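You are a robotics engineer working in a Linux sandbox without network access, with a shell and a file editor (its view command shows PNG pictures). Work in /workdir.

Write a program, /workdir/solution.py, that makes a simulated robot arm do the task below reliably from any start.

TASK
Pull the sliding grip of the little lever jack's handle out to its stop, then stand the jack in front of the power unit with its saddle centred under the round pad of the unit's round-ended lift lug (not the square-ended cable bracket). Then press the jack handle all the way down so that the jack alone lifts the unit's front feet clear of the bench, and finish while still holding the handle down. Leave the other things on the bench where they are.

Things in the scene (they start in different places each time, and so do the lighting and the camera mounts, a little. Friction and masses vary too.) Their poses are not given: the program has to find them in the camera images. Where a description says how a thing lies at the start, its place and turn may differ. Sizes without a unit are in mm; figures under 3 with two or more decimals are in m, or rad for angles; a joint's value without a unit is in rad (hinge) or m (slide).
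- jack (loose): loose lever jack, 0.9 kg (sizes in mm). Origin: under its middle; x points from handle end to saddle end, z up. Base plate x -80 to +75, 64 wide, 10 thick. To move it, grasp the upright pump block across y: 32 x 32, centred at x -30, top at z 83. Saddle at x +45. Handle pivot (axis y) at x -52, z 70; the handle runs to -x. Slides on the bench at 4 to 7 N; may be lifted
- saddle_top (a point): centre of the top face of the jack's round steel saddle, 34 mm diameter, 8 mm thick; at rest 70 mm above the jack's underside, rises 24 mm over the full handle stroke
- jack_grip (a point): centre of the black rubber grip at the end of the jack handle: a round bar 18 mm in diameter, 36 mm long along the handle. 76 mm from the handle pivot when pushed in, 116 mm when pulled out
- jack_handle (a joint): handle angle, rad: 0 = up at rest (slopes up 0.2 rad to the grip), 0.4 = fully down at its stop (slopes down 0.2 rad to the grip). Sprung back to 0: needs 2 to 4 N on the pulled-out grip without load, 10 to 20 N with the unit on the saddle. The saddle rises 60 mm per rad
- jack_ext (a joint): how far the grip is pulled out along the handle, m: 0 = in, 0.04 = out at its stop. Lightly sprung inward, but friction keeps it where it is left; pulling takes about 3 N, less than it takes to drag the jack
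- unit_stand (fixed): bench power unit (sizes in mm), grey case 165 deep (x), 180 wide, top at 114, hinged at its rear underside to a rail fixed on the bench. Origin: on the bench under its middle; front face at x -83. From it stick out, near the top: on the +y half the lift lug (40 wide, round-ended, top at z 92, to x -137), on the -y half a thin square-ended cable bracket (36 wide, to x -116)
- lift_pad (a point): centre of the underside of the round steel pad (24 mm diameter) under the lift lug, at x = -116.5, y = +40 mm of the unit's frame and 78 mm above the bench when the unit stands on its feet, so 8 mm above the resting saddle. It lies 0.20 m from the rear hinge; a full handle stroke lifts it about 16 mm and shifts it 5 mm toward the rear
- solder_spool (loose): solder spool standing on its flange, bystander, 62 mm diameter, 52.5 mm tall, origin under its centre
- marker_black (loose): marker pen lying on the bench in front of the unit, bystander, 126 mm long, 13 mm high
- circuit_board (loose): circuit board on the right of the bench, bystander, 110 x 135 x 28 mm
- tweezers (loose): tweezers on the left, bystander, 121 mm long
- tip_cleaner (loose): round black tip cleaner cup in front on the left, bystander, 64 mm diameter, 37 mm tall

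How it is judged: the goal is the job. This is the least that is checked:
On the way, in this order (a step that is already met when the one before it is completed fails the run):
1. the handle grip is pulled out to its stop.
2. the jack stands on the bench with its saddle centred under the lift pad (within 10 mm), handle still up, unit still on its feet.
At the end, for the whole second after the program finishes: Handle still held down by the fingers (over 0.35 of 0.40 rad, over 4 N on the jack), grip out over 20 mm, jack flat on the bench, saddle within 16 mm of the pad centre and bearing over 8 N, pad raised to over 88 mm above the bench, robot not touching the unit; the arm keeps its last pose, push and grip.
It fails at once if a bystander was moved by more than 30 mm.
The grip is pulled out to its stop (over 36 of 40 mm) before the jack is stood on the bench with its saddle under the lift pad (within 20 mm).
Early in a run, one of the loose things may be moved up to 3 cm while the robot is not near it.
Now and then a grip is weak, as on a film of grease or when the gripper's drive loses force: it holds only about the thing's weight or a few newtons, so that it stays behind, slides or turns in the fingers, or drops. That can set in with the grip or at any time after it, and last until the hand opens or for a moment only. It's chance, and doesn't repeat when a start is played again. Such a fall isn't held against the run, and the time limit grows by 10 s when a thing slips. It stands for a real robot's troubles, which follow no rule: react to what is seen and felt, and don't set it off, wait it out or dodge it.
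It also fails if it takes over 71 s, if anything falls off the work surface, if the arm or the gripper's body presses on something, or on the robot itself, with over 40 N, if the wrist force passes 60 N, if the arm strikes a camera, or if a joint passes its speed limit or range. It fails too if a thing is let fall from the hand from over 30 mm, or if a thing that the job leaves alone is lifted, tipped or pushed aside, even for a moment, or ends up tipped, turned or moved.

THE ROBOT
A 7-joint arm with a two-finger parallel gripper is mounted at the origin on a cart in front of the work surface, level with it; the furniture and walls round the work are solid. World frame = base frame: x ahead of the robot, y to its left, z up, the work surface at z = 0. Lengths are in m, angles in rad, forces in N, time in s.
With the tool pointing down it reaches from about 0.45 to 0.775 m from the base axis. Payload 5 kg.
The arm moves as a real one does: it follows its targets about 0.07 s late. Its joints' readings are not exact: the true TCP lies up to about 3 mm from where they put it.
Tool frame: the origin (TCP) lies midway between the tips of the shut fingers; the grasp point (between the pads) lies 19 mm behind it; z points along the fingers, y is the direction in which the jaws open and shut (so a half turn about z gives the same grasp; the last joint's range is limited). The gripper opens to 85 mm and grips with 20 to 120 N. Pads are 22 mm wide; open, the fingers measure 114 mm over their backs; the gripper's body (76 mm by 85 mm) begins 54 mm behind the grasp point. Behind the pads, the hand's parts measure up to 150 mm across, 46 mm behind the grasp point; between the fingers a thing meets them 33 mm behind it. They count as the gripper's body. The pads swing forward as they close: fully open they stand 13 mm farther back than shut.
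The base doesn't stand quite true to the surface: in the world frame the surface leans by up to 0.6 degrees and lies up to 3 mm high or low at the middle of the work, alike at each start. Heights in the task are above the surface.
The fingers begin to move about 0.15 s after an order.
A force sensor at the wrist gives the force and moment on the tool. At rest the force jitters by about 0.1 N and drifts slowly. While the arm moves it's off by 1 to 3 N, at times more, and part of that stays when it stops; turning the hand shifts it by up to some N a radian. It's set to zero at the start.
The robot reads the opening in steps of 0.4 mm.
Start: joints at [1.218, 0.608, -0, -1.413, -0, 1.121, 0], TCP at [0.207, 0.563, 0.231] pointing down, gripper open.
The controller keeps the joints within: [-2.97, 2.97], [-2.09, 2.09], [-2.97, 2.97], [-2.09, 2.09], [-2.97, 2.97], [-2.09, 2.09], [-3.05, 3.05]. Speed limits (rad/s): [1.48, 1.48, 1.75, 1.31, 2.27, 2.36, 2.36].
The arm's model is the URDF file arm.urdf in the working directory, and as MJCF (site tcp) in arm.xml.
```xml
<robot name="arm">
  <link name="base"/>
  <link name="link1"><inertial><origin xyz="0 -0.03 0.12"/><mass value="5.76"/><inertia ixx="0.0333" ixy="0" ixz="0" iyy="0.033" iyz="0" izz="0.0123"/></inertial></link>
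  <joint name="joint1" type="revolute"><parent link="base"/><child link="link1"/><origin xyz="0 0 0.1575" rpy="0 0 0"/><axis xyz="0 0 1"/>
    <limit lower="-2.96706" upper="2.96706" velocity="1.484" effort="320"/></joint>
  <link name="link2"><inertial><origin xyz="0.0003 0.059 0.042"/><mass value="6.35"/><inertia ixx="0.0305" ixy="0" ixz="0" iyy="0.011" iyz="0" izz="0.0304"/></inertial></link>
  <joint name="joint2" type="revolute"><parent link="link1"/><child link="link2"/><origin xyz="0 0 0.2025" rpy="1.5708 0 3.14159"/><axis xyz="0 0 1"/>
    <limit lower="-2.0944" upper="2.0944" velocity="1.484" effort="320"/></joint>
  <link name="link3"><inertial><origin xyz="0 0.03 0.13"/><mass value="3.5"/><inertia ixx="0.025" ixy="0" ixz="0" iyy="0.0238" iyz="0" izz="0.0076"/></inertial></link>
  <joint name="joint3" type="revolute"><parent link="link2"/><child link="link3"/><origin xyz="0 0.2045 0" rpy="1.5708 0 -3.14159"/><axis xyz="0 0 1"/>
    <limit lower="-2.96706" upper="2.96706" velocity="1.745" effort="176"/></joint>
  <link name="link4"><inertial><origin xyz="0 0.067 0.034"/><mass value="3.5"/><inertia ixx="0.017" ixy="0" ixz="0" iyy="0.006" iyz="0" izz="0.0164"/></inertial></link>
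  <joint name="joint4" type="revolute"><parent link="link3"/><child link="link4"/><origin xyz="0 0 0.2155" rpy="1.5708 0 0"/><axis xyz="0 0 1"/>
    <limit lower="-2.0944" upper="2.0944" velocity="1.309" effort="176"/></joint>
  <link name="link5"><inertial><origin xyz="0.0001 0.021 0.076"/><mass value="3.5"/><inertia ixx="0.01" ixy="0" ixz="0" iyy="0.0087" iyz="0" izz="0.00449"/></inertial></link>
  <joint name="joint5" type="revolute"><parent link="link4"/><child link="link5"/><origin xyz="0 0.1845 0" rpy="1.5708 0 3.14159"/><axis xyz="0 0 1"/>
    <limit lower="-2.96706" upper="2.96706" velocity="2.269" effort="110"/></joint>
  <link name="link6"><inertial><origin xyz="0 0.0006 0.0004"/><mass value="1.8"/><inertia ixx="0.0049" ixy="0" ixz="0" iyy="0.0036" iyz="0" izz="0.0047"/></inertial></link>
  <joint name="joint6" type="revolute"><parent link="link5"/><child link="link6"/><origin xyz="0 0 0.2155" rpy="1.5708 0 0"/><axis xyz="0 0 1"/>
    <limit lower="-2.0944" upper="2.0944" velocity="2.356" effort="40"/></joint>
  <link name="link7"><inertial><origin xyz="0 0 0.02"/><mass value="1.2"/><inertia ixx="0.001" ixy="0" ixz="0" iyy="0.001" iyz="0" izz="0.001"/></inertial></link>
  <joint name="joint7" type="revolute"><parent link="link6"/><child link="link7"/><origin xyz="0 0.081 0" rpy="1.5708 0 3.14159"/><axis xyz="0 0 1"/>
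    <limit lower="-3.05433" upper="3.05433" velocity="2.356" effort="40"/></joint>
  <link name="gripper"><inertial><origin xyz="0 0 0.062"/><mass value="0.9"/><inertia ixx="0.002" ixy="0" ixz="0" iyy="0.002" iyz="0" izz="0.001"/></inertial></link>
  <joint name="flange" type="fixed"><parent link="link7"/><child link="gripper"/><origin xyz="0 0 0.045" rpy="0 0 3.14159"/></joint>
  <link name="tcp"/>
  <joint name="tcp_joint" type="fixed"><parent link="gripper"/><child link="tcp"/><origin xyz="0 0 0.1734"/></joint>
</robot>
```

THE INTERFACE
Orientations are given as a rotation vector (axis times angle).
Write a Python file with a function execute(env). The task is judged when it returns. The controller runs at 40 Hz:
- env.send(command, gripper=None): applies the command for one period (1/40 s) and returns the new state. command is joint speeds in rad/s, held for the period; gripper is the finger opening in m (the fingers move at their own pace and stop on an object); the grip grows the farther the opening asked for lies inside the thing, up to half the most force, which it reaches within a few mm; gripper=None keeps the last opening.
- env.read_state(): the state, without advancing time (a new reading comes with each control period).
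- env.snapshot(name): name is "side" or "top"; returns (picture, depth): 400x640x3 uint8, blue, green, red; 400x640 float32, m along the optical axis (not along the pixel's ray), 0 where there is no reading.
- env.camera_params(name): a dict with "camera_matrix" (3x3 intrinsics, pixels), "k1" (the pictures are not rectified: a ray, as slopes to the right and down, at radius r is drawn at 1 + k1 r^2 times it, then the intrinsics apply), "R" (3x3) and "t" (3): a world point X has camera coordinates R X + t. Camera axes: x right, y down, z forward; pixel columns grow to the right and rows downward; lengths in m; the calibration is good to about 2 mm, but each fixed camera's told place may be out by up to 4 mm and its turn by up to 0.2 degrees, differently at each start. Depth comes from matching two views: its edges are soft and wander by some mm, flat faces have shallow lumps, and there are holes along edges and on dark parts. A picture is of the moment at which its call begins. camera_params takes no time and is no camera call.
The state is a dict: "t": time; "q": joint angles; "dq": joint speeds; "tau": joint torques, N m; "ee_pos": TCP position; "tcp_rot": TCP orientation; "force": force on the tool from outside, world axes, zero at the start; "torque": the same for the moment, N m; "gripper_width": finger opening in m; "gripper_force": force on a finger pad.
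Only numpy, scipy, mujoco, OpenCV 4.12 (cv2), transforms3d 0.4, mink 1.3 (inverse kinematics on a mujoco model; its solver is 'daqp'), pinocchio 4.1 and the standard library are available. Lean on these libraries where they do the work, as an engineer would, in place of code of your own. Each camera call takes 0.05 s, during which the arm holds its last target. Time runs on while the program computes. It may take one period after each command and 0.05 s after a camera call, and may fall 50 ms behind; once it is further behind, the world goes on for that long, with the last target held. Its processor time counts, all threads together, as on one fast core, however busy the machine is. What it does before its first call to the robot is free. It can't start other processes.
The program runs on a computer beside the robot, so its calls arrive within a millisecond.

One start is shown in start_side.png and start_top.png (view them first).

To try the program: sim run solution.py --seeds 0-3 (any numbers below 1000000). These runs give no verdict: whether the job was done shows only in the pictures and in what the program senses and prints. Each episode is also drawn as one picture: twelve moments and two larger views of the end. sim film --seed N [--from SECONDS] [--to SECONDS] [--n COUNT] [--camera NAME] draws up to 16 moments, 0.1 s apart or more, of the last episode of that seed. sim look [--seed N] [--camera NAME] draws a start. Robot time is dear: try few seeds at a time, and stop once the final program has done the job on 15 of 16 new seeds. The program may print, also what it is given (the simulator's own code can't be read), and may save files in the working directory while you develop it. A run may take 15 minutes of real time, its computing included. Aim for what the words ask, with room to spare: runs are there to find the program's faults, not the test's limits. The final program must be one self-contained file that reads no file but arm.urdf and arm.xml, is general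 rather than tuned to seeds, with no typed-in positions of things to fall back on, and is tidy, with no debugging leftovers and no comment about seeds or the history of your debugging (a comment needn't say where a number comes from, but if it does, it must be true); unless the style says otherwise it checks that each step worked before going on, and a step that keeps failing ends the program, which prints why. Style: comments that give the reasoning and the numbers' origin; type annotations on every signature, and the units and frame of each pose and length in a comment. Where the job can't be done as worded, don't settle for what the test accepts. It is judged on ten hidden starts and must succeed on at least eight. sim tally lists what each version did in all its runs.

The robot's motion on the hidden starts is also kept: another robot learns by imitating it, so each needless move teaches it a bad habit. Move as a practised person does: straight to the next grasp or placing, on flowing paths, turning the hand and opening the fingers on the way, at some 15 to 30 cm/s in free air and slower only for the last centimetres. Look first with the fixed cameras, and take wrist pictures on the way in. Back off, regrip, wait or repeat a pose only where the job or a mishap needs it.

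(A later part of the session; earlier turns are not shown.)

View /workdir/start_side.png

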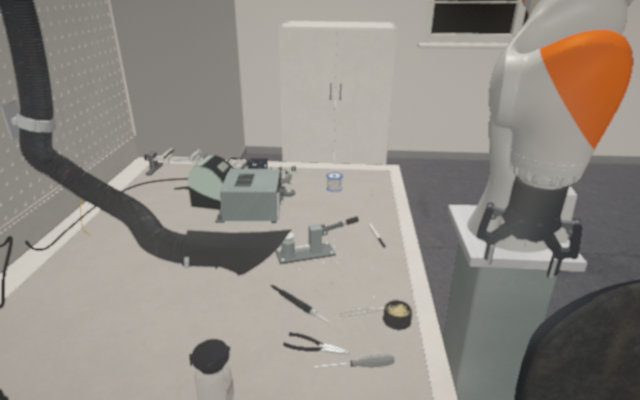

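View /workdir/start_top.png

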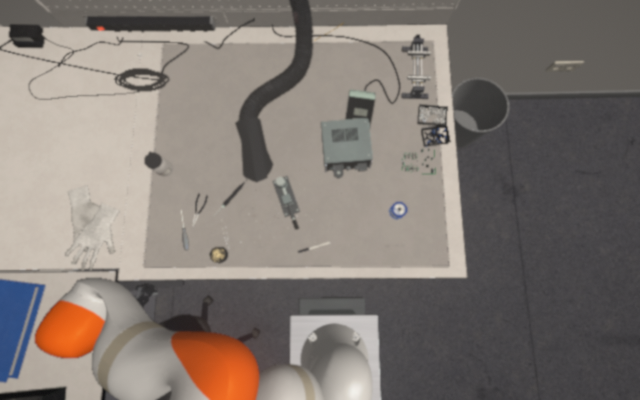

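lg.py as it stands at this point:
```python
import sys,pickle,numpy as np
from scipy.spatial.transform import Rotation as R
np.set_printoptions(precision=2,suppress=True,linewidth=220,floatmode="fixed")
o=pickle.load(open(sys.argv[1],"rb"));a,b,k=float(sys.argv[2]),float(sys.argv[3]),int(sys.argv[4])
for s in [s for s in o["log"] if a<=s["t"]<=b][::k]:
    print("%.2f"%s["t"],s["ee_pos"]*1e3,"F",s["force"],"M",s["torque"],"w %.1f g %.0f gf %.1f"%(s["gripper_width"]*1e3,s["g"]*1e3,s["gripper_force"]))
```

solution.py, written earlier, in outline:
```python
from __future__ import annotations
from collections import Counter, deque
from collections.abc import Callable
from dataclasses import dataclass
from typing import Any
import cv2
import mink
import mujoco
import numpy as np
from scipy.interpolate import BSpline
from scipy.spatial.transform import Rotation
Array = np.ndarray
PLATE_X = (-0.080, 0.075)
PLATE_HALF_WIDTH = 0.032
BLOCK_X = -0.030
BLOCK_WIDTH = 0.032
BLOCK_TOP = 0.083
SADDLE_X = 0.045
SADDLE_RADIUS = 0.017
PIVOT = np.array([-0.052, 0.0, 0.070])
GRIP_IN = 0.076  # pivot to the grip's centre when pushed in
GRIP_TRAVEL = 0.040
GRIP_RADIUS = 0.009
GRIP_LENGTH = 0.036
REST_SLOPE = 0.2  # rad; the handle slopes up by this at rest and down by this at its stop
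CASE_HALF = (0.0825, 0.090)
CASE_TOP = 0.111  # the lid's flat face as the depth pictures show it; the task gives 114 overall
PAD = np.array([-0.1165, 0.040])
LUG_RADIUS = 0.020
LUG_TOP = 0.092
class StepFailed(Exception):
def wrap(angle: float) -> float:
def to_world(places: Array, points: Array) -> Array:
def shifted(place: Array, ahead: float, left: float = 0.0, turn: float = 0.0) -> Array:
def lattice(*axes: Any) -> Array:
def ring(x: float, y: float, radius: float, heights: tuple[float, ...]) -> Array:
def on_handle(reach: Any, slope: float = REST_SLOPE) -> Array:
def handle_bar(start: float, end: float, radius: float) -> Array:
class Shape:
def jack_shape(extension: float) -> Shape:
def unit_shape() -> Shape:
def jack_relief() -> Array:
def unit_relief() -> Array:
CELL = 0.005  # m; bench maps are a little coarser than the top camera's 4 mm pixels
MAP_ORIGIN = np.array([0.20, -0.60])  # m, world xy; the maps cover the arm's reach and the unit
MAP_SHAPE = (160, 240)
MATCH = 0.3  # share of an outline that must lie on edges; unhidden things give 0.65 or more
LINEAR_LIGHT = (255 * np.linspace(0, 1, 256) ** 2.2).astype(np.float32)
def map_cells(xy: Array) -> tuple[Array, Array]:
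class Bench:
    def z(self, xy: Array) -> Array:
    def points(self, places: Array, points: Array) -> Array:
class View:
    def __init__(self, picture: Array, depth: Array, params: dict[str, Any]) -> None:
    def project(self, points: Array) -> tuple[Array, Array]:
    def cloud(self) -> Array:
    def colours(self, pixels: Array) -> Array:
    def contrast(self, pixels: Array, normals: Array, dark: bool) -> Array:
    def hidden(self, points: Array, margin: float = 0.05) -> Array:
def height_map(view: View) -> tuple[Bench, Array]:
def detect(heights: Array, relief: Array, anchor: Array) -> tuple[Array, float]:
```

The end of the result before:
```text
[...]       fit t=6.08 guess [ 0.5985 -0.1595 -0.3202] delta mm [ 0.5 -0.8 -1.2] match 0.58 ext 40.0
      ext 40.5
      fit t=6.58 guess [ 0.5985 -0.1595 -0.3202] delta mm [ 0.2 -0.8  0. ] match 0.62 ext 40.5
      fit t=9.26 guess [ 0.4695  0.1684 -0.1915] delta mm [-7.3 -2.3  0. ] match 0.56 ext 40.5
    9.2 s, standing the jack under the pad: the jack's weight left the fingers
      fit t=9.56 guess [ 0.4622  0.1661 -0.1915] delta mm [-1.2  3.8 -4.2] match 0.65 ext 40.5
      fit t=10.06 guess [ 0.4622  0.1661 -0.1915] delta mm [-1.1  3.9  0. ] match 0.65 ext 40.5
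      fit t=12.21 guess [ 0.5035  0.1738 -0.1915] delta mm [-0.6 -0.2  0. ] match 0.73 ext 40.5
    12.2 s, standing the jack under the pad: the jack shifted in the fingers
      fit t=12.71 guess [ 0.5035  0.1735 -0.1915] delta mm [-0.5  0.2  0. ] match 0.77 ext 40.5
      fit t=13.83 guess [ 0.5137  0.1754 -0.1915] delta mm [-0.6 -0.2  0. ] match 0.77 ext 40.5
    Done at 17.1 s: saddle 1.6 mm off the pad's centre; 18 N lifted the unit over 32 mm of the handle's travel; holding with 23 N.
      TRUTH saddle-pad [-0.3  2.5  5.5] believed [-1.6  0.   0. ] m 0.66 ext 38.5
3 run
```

```bash
cd /workdir; echo s6; python3 lg.py data/r_541839868.pkl 8.3 9.25 2; echo s11; python3 lg.py data/r_587486186.pkl 5.5 7.9 2; echo s12;  python3 lg.py data/r_587567131.pkl 8.3 9.25 2;echo; python3 lg.py data/r_587567131.pkl 11.2 12.2 2
```

```bash
cd /workdir; cat > t6.py <<'E'
import pickle,sys,cv2,numpy as np
from solution import *
class E:
    def __init__(s,o): s.o=o;s.i=0
    def snapshot(s,n): s.i+=1;return s.o["pics"][s.i-1][2]
    def camera_params(s,n): return s.o["par"][n]
tiles=[]
for f in sys.argv[1:]:
    o=pickle.load(open(f,"rb"));sc=Scene(E(o))
    im=np.full((*MAP_SHAPE,3),255,np.uint8);im[sc.flat]=(0,160,255);im[sc.tall]=(90,90,90)
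    im=cv2.resize(im,None,fx=3,fy=3,interpolation=cv2.INTER_NEAREST)
    L=[s for s in o["log"] if abs(s["gripper_width"]-.0313)<.0015 and s["gripper_force"]>15]
    for s in L[::12]:
        x=Rotation.from_rotvec(s["tcp_rot"]).apply([1,0,0]);p=shifted(np.r_[s["ee_pos"][:2],np.arctan2(x[1],x[0])],.03)
        w=(to_world(p,lattice(PLATE_X,(-.032,.032))[[0,1,3,2]])-MAP_ORIGIN)/CELL*3+1
        cv2.polylines(im,[w[:,::-1].astype(np.int32)],True,(255,100,0))
    tiles.append(im[::-1,::-1][90:,60:-60])
while len(tiles)%3: tiles.append(tiles[0]*0)
cv2.imwrite("v.png",np.vstack([np.hstack(tiles[i:i+3]) for i in range(0,len(tiles),3)]))
E
python3 t6.py data/r_541839868.pkl data/r_587486186.pkl data/r_587567131.pkl data/r_587490354.pkl data/r_141824532.pkl
```

View /workdir/v.png

```text
s6
8.30 [490.42  97.51  58.09] F [ 1.22 -1.91 -9.41] M [-0.09  0.14  0.08] w 31.1 g 0 gf 67.2
8.35 [490.40  97.53  57.61] F [ 1.27 -1.91 -8.73] M [-0.09  0.14  0.07] w 31.1 g 0 gf 67.2
8.40 [490.48  97.57  57.23] F [ 1.30 -1.64 -8.94] M [-0.09  0.15  0.08] w 31.1 g 0 gf 67.2
8.45 [490.42  97.57  56.74] F [ 1.25 -1.60 -8.85] M [-0.09  0.15  0.06] w 31.1 g 0 gf 67.2
8.50 [490.44  97.55  56.29] F [ 1.22 -1.64 -8.91] M [-0.10  0.15  0.08] w 31.1 g 0 gf 67.2
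8.55 [490.41  97.53  55.84] F [ 1.22 -1.82 -8.64] M [-0.10  0.14  0.06] w 31.1 g 0 gf 67.2
8.60 [490.42  97.55  55.39] F [ 1.09 -1.66 -8.66] M [-0.09  0.16  0.07] w 31.1 g 0 gf 67.2
8.65 [490.44  97.52  54.95] F [ 1.44 -1.57 -8.66] M [-0.09  0.15  0.07] w 31.1 g 0 gf 67.2
8.70 [490.44  97.51  54.49] F [ 1.40 -1.70 -8.45] M [-0.09  0.15  0.06] w 31.1 g 0 gf 67.2
8.75 [490.42  97.55  54.04] F [ 1.26 -1.77 -8.49] M [-0.10  0.16  0.07] w 31.1 g 0 gf 67.2
8.80 [490.44  97.52  53.60] F [ 1.32 -1.78 -9.07] M [-0.10  0.14  0.08] w 31.1 g 0 gf 67.2
8.85 [490.45  97.56  53.15] F [ 1.10 -1.96 -8.52] M [-0.11  0.15  0.07] w 31.1 g 0 gf 67.2
8.90 [490.45  97.59  52.71] F [ 1.20 -2.17 -8.75] M [-0.10  0.15  0.08] w 31.1 g 0 gf 67.2
8.95 [490.41  97.55  52.24] F [ 0.03 -1.91 -6.29] M [-0.09  0.19  0.07] w 31.1 g 0 gf 67.5
9.00 [490.44  97.54  51.85] F [-1.21 -2.37 -2.23] M [-0.09  0.27  0.09] w 31.1 g 0 gf 68.0
9.05 [490.41  97.53  51.59] F [-2.29 -2.99 -0.53] M [-0.05  0.26  0.08] w 31.1 g 64 gf 68.4
9.10 [490.47  97.52  51.69] F [-1.49 -2.78 -1.09] M [-0.05  0.22  0.10] w 31.1 g 64 gf 68.3
9.15 [490.47  97.54  51.71] F [-1.50 -2.73 -1.67] M [-0.05  0.23  0.11] w 31.1 g 64 gf 68.2
9.20 [490.52  97.56  51.73] F [ 1.04 -2.04  0.43] M [-0.06 -0.03  0.09] w 33.4 g 64 gf 0.0
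9.25 [490.74  97.63  51.82] F [ 1.53 -2.15  0.21] M [-0.07 -0.05  0.08] w 40.7 g 64 gf 0.0
s11
5.56 [480.62 259.77  46.96] F [-3.68 -0.68  7.08] M [-0.23  0.39 -0.09] w 31.1 g 0 gf 59.7
5.61 [480.56 259.72  47.29] F [-0.49  1.45 -9.85] M [ 0.13 -0.04  0.02] w 31.1 g 0 gf 60.0
5.66 [480.26 259.49  49.00] F [ -1.16   2.17 -12.63] M [0.13 0.22 0.01] w 31.1 g 0 gf 60.1
5.71 [480.13 258.67  52.92] F [-1.75  2.13 -7.97] M [ 0.07 -0.05 -0.02] w 31.1 g 0 gf 60.4
5.76 [480.15 256.11  58.35] F [-5.81  4.38 -9.85] M [0.99 1.38 0.02] w 31.1 g 0 gf 65.8
5.81 [480.26 250.90  63.10] F [-0.73  4.23 -6.84] M [0.64 0.28 0.05] w 31.1 g 0 gf 66.2
5.86 [480.35 242.61  65.80] F [-0.34  3.35 -4.75] M [0.41 0.10 0.04] w 31.1 g 0 gf 66.2
5.91 [480.24 232.02  66.44] F [-0.01  3.70 -8.18] M [0.16 0.15 0.02] w 31.1 g 0 gf 66.2
5.96 [480.07 221.99  66.27] F [-0.45 -7.97 -9.83] M [-1.08  0.14 -0.09] w 31.1 g 0 gf 66.1
6.01 [479.95 215.80  66.20] F [ -1.20   0.21 -10.01] M [-0.01  0.23  0.02] w 31.1 g 0 gf 66.0
6.06 [479.98 211.60  66.18] F [-1.00 -3.20 -8.73] M [-0.44  0.22 -0.04] w 31.1 g 0 gf 66.0
6.11 [480.00 210.70  66.02] F [-1.48  0.59 -8.69] M [-0.01  0.20  0.00] w 31.1 g 0 gf 66.0
6.16 [479.96 210.82  65.81] F [-1.18  1.59 -8.91] M [0.13 0.22 0.03] w 31.1 g 0 gf 66.0
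6.21 [479.92 210.93  65.58] F [-1.27  1.96 -8.74] M [0.12 0.21 0.03] w 31.1 g 0 gf 66.0
6.26 [479.88 211.04  65.34] F [-1.20  1.63 -8.79] M [0.11 0.22 0.01] w 31.1 g 0 gf 66.0
6.31 [479.90 211.03  65.04] F [-1.36  1.58 -8.76] M [0.10 0.20 0.01] w 31.1 g 0 gf 66.0
6.36 [479.88 210.99  64.58] F [-1.20  1.27 -8.78] M [0.11 0.20 0.02] w 31.1 g 0 gf 66.0
6.41 [479.85 211.05  64.12] F [-1.08  1.51 -8.75] M [0.10 0.21 0.03] w 31.1 g 0 gf 66.0
6.46 [479.92 211.04  63.73] F [-1.27  1.35 -9.17] M [0.12 0.21 0.02] w 31.1 g 0 gf 66.0
6.51 [479.88 210.99  63.22] F [-1.30  1.83 -9.08] M [0.12 0.21 0.01] w 31.1 g 0 gf 66.0
6.56 [479.85 211.03  62.78] F [-1.13  1.72 -8.71] M [0.10 0.21 0.02] w 31.1 g 0 gf 66.0
6.61 [479.87 211.02  62.32] F [-1.23  1.86 -8.76] M [0.10 0.19 0.01] w 31.1 g 0 gf 66.0
6.66 [479.86 211.02  61.90] F [-1.40  1.94 -8.92] M [0.12 0.21 0.01] w 31.1 g 0 gf 66.0
6.71 [479.88 211.01  61.44] F [-0.76  1.71 -9.60] M [0.12 0.22 0.02] w 31.1 g 0 gf 66.0
6.76 [479.85 211.04  60.98] F [-1.09  1.95 -9.07] M [0.11 0.21 0.02] w 31.1 g 0 gf 66.0
6.81 [479.89 211.01  60.53] F [-0.92  2.09 -9.34] M [0.11 0.21 0.02] w 31.1 g 0 gf 66.0
6.86 [479.89 211.02  60.09] F [-1.07  1.89 -9.24] M [0.11 0.21 0.02] w 31.1 g 0 gf 66.0
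6.91 [479.89 211.04  59.66] F [-0.48  1.43 -8.81] M [0.12 0.21 0.01] w 31.1 g 0 gf 66.0
6.96 [479.86 211.04  59.18] F [-0.49  1.68 -9.04] M [0.13 0.22 0.00] w 31.1 g 0 gf 66.0
7.01 [479.90 211.05  58.75] F [-1.19  1.70 -8.81] M [0.10 0.21 0.01] w 31.1 g 0 gf 66.0
7.06 [479.91 211.05  58.30] F [-1.23  1.80 -8.79] M [0.12 0.21 0.01] w 31.1 g 0 gf 66.0
7.11 [479.88 211.02  57.83] F [-1.37  1.60 -8.76] M [0.11 0.21 0.02] w 31.1 g 0 gf 66.0
7.16 [479.82 211.06  57.39] F [-1.52  1.67 -8.67] M [0.10 0.22 0.00] w 31.1 g 0 gf 66.0
7.21 [479.88 211.02  56.93] F [-1.40  1.46 -8.74] M [0.11 0.21 0.02] w 31.1 g 0 gf 66.0
7.26 [479.85 211.03  56.48] F [-0.97  1.74 -8.81] M [0.11 0.21 0.01] w 31.1 g 0 gf 66.0
7.31 [479.90 211.05  56.04] F [-1.27  1.45 -8.80] M [0.11 0.20 0.01] w 31.1 g 0 gf 66.0
7.36 [479.86 211.04  55.59] F [-0.95  1.69 -9.24] M [0.10 0.20 0.03] w 31.1 g 0 gf 66.0
7.41 [479.87 211.04  55.13] F [-1.19  1.31 -8.99] M [0.12 0.21 0.03] w 31.1 g 0 gf 66.0
7.46 [479.91 211.00  54.70] F [-1.11  1.20 -8.86] M [0.12 0.21 0.02] w 31.1 g 0 gf 66.0
7.51 [479.89 211.02  54.23] F [-1.24  1.60 -8.83] M [0.11 0.20 0.02] w 31.1 g 0 gf 66.0
7.56 [479.88 211.02  53.79] F [-1.91  1.64 -6.89] M [ 0.14  0.26 -0.00] w 31.1 g 0 gf 66.3
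7.61 [479.84 211.05  53.38] F [-4.02  2.15 -4.03] M [ 0.13  0.44 -0.02] w 31.1 g 0 gf 66.7
7.66 [479.76 211.12  53.10] F [-4.62  2.38 -2.28] M [ 0.09  0.41 -0.05] w 31.1 g 64 gf 66.9
7.71 [479.86 211.12  53.23] F [-3.79  1.77 -2.53] M [-0.01  0.36 -0.07] w 31.1 g 64 gf 66.9
7.76 [479.85 211.05  53.21] F [-3.81  1.74 -2.84] M [ 0.00  0.38 -0.06] w 31.1 g 64 gf 66.9
7.81 [479.92 211.07  53.20] F [-0.83  0.94  0.49] M [-0.02  0.00  0.01] w 33.4 g 64 gf 0.0
7.86 [480.15 211.10  53.35] F [-0.66  1.39  0.18] M [-0.01 -0.01  0.02] w 40.7 g 64 gf 0.0
s12
8.31 [437.20 130.54  66.01] F [ 0.93  0.63 -9.13] M [0.01 0.16 0.03] w 31.5 g 0 gf 59.9
8.36 [437.10 141.33  66.04] F [ 0.79  2.26 -8.81] M [0.14 0.16 0.04] w 31.5 g 0 gf 59.8
8.41 [436.99 150.92  65.89] F [ 0.55  3.55 -7.59] M [0.27 0.19 0.03] w 31.5 g 0 gf 59.8
8.46 [436.85 158.37  65.30] F [ 0.35  4.47 -8.58] M [0.31 0.19 0.02] w 31.5 g 0 gf 59.8
8.51 [436.76 163.55  64.50] F [ 0.13  3.38 -8.90] M [0.25 0.20 0.03] w 31.5 g 0 gf 59.8
8.56 [436.68 166.84  63.59] F [-0.65  2.71 -8.66] M [0.15 0.16 0.04] w 31.5 g 0 gf 59.8
8.61 [436.66 168.88  62.70] F [-0.37  1.72 -9.40] M [0.10 0.17 0.03] w 31.5 g 0 gf 59.9
8.66 [436.60 170.24  61.78] F [-0.18  1.34 -8.96] M [0.08 0.16 0.02] w 31.5 g 0 gf 59.9
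8.71 [436.56 171.18  60.87] F [-0.99 -3.86 -7.69] M [-0.80  0.33 -0.24] w 31.1 g 0 gf 60.4
8.76 [436.65 171.86  60.00] F [ 0.62  1.00 -8.92] M [-0.15  0.16 -0.05] w 31.1 g 0 gf 60.0
8.81 [436.59 172.15  59.07] F [ 0.06  1.50 -8.75] M [0.01 0.17 0.03] w 31.1 g 0 gf 60.0
8.86 [436.61 172.30  58.14] F [-0.55  1.63 -8.97] M [0.00 0.16 0.03] w 31.1 g 0 gf 60.0
8.91 [436.79 172.31  57.22] F [-0.62  1.10 -8.71] M [-0.02  0.21  0.04] w 31.1 g 0 gf 60.0
8.96 [437.14 172.36  56.34] F [-4.91  0.54 -2.29] M [-0.02  0.71 -0.01] w 31.1 g 0 gf 60.6
9.01 [437.86 172.52  55.47] F [-3.46  0.75 -3.94] M [-0.04  0.52 -0.02] w 31.1 g 0 gf 60.5
9.06 [438.52 172.60  55.47] F [-1.45  1.15 -4.55] M [-0.15  0.33 -0.02] w 31.1 g 64 gf 60.3
9.11 [438.76 172.64  55.67] F [-0.52  0.94 -7.11] M [-0.08  0.21 -0.01] w 31.1 g 64 gf 60.0
9.16 [438.79 172.60  55.70] F [-0.43  0.97 -7.70] M [-0.07  0.20 -0.02] w 31.1 g 64 gf 59.9
9.21 [438.94 172.68  55.77] F [0.13 1.18 0.76] M [-0.04 -0.02  0.02] w 37.2 g 64 gf 0.0

11.21 [440.41 172.48  50.96] F [-2.46 -0.19 -9.76] M [-0.06  0.49  0.01] w 31.1 g 0 gf 60.2
11.26 [445.12 173.14  50.42] F [-3.26  0.74 -9.26] M [-0.06  0.49  0.00] w 31.1 g 0 gf 60.2
11.31 [452.12 174.21  50.12] F [ -2.20   1.89 -10.36] M [-0.02  0.40  0.02] w 31.1 g 0 gf 60.2
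11.36 [460.29 175.48  49.94] F [  0.77   2.71 -10.05] M [ 0.00 -0.01  0.03] w 31.1 g 0 gf 60.2
11.41 [467.21 176.56  49.86] F [ 1.89  2.18 -9.41] M [ 0.07 -0.15  0.03] w 31.1 g 0 gf 60.2
11.46 [471.64 177.16  49.75] F [-0.22 -0.44 -8.97] M [-0.44  0.35 -0.05] w 31.1 g 0 gf 60.3
11.51 [474.07 177.52  49.64] F [ 0.94 -0.47 -8.29] M [-0.43  0.31 -0.05] w 31.1 g 0 gf 60.3
11.56 [474.61 177.52  49.39] F [-1.19 -1.19 -7.07] M [-0.64  0.48 -0.10] w 31.1 g 0 gf 60.3
11.61 [474.61 177.54  49.16] F [-0.84 -0.88 -6.87] M [-0.63  0.28 -0.11] w 31.1 g 0 gf 60.4
11.66 [474.64 177.56  48.96] F [-0.39 -0.95 -6.63] M [-0.65  0.24 -0.14] w 31.1 g 0 gf 60.4
11.71 [474.68 177.55  48.60] F [-0.50 -0.89 -6.87] M [-0.66  0.21 -0.13] w 31.1 g 0 gf 60.5
11.76 [474.63 177.56  48.16] F [-0.80 -0.92 -7.14] M [-0.65  0.19 -0.13] w 31.1 g 0 gf 60.5
11.81 [474.65 177.55  47.73] F [-0.41 -1.05 -6.87] M [-0.64  0.20 -0.13] w 31.1 g 0 gf 60.5
11.86 [474.68 177.57  47.28] F [-0.53 -1.32 -7.35] M [-0.64  0.19 -0.13] w 31.1 g 0 gf 60.5
11.91 [474.59 177.54  46.80] F [-0.44 -0.86 -7.13] M [-0.65  0.20 -0.13] w 31.1 g 0 gf 60.5
11.96 [474.56 177.53  46.41] F [-5.89 -4.64 13.12] M [-1.05  1.12 -0.10] w 31.1 g 0 gf 63.2
12.01 [474.54 177.54  46.48] F [-3.79 -2.44  1.77] M [-0.77  0.74 -0.12] w 31.1 g 64 gf 61.7
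12.06 [474.53 177.53  46.49] F [-3.46 -2.48  0.80] M [-0.80  0.69 -0.11] w 31.1 g 64 gf 61.5
12.11 [474.57 177.52  46.48] F [-3.63 -2.48  0.86] M [-0.82  0.69 -0.11] w 31.1 g 64 gf 61.5
12.16 [474.82 177.72  46.54] F [0.49 1.14 0.53] M [-0.05  0.02  0.00] w 37.2 g 64 gf 0.0
```

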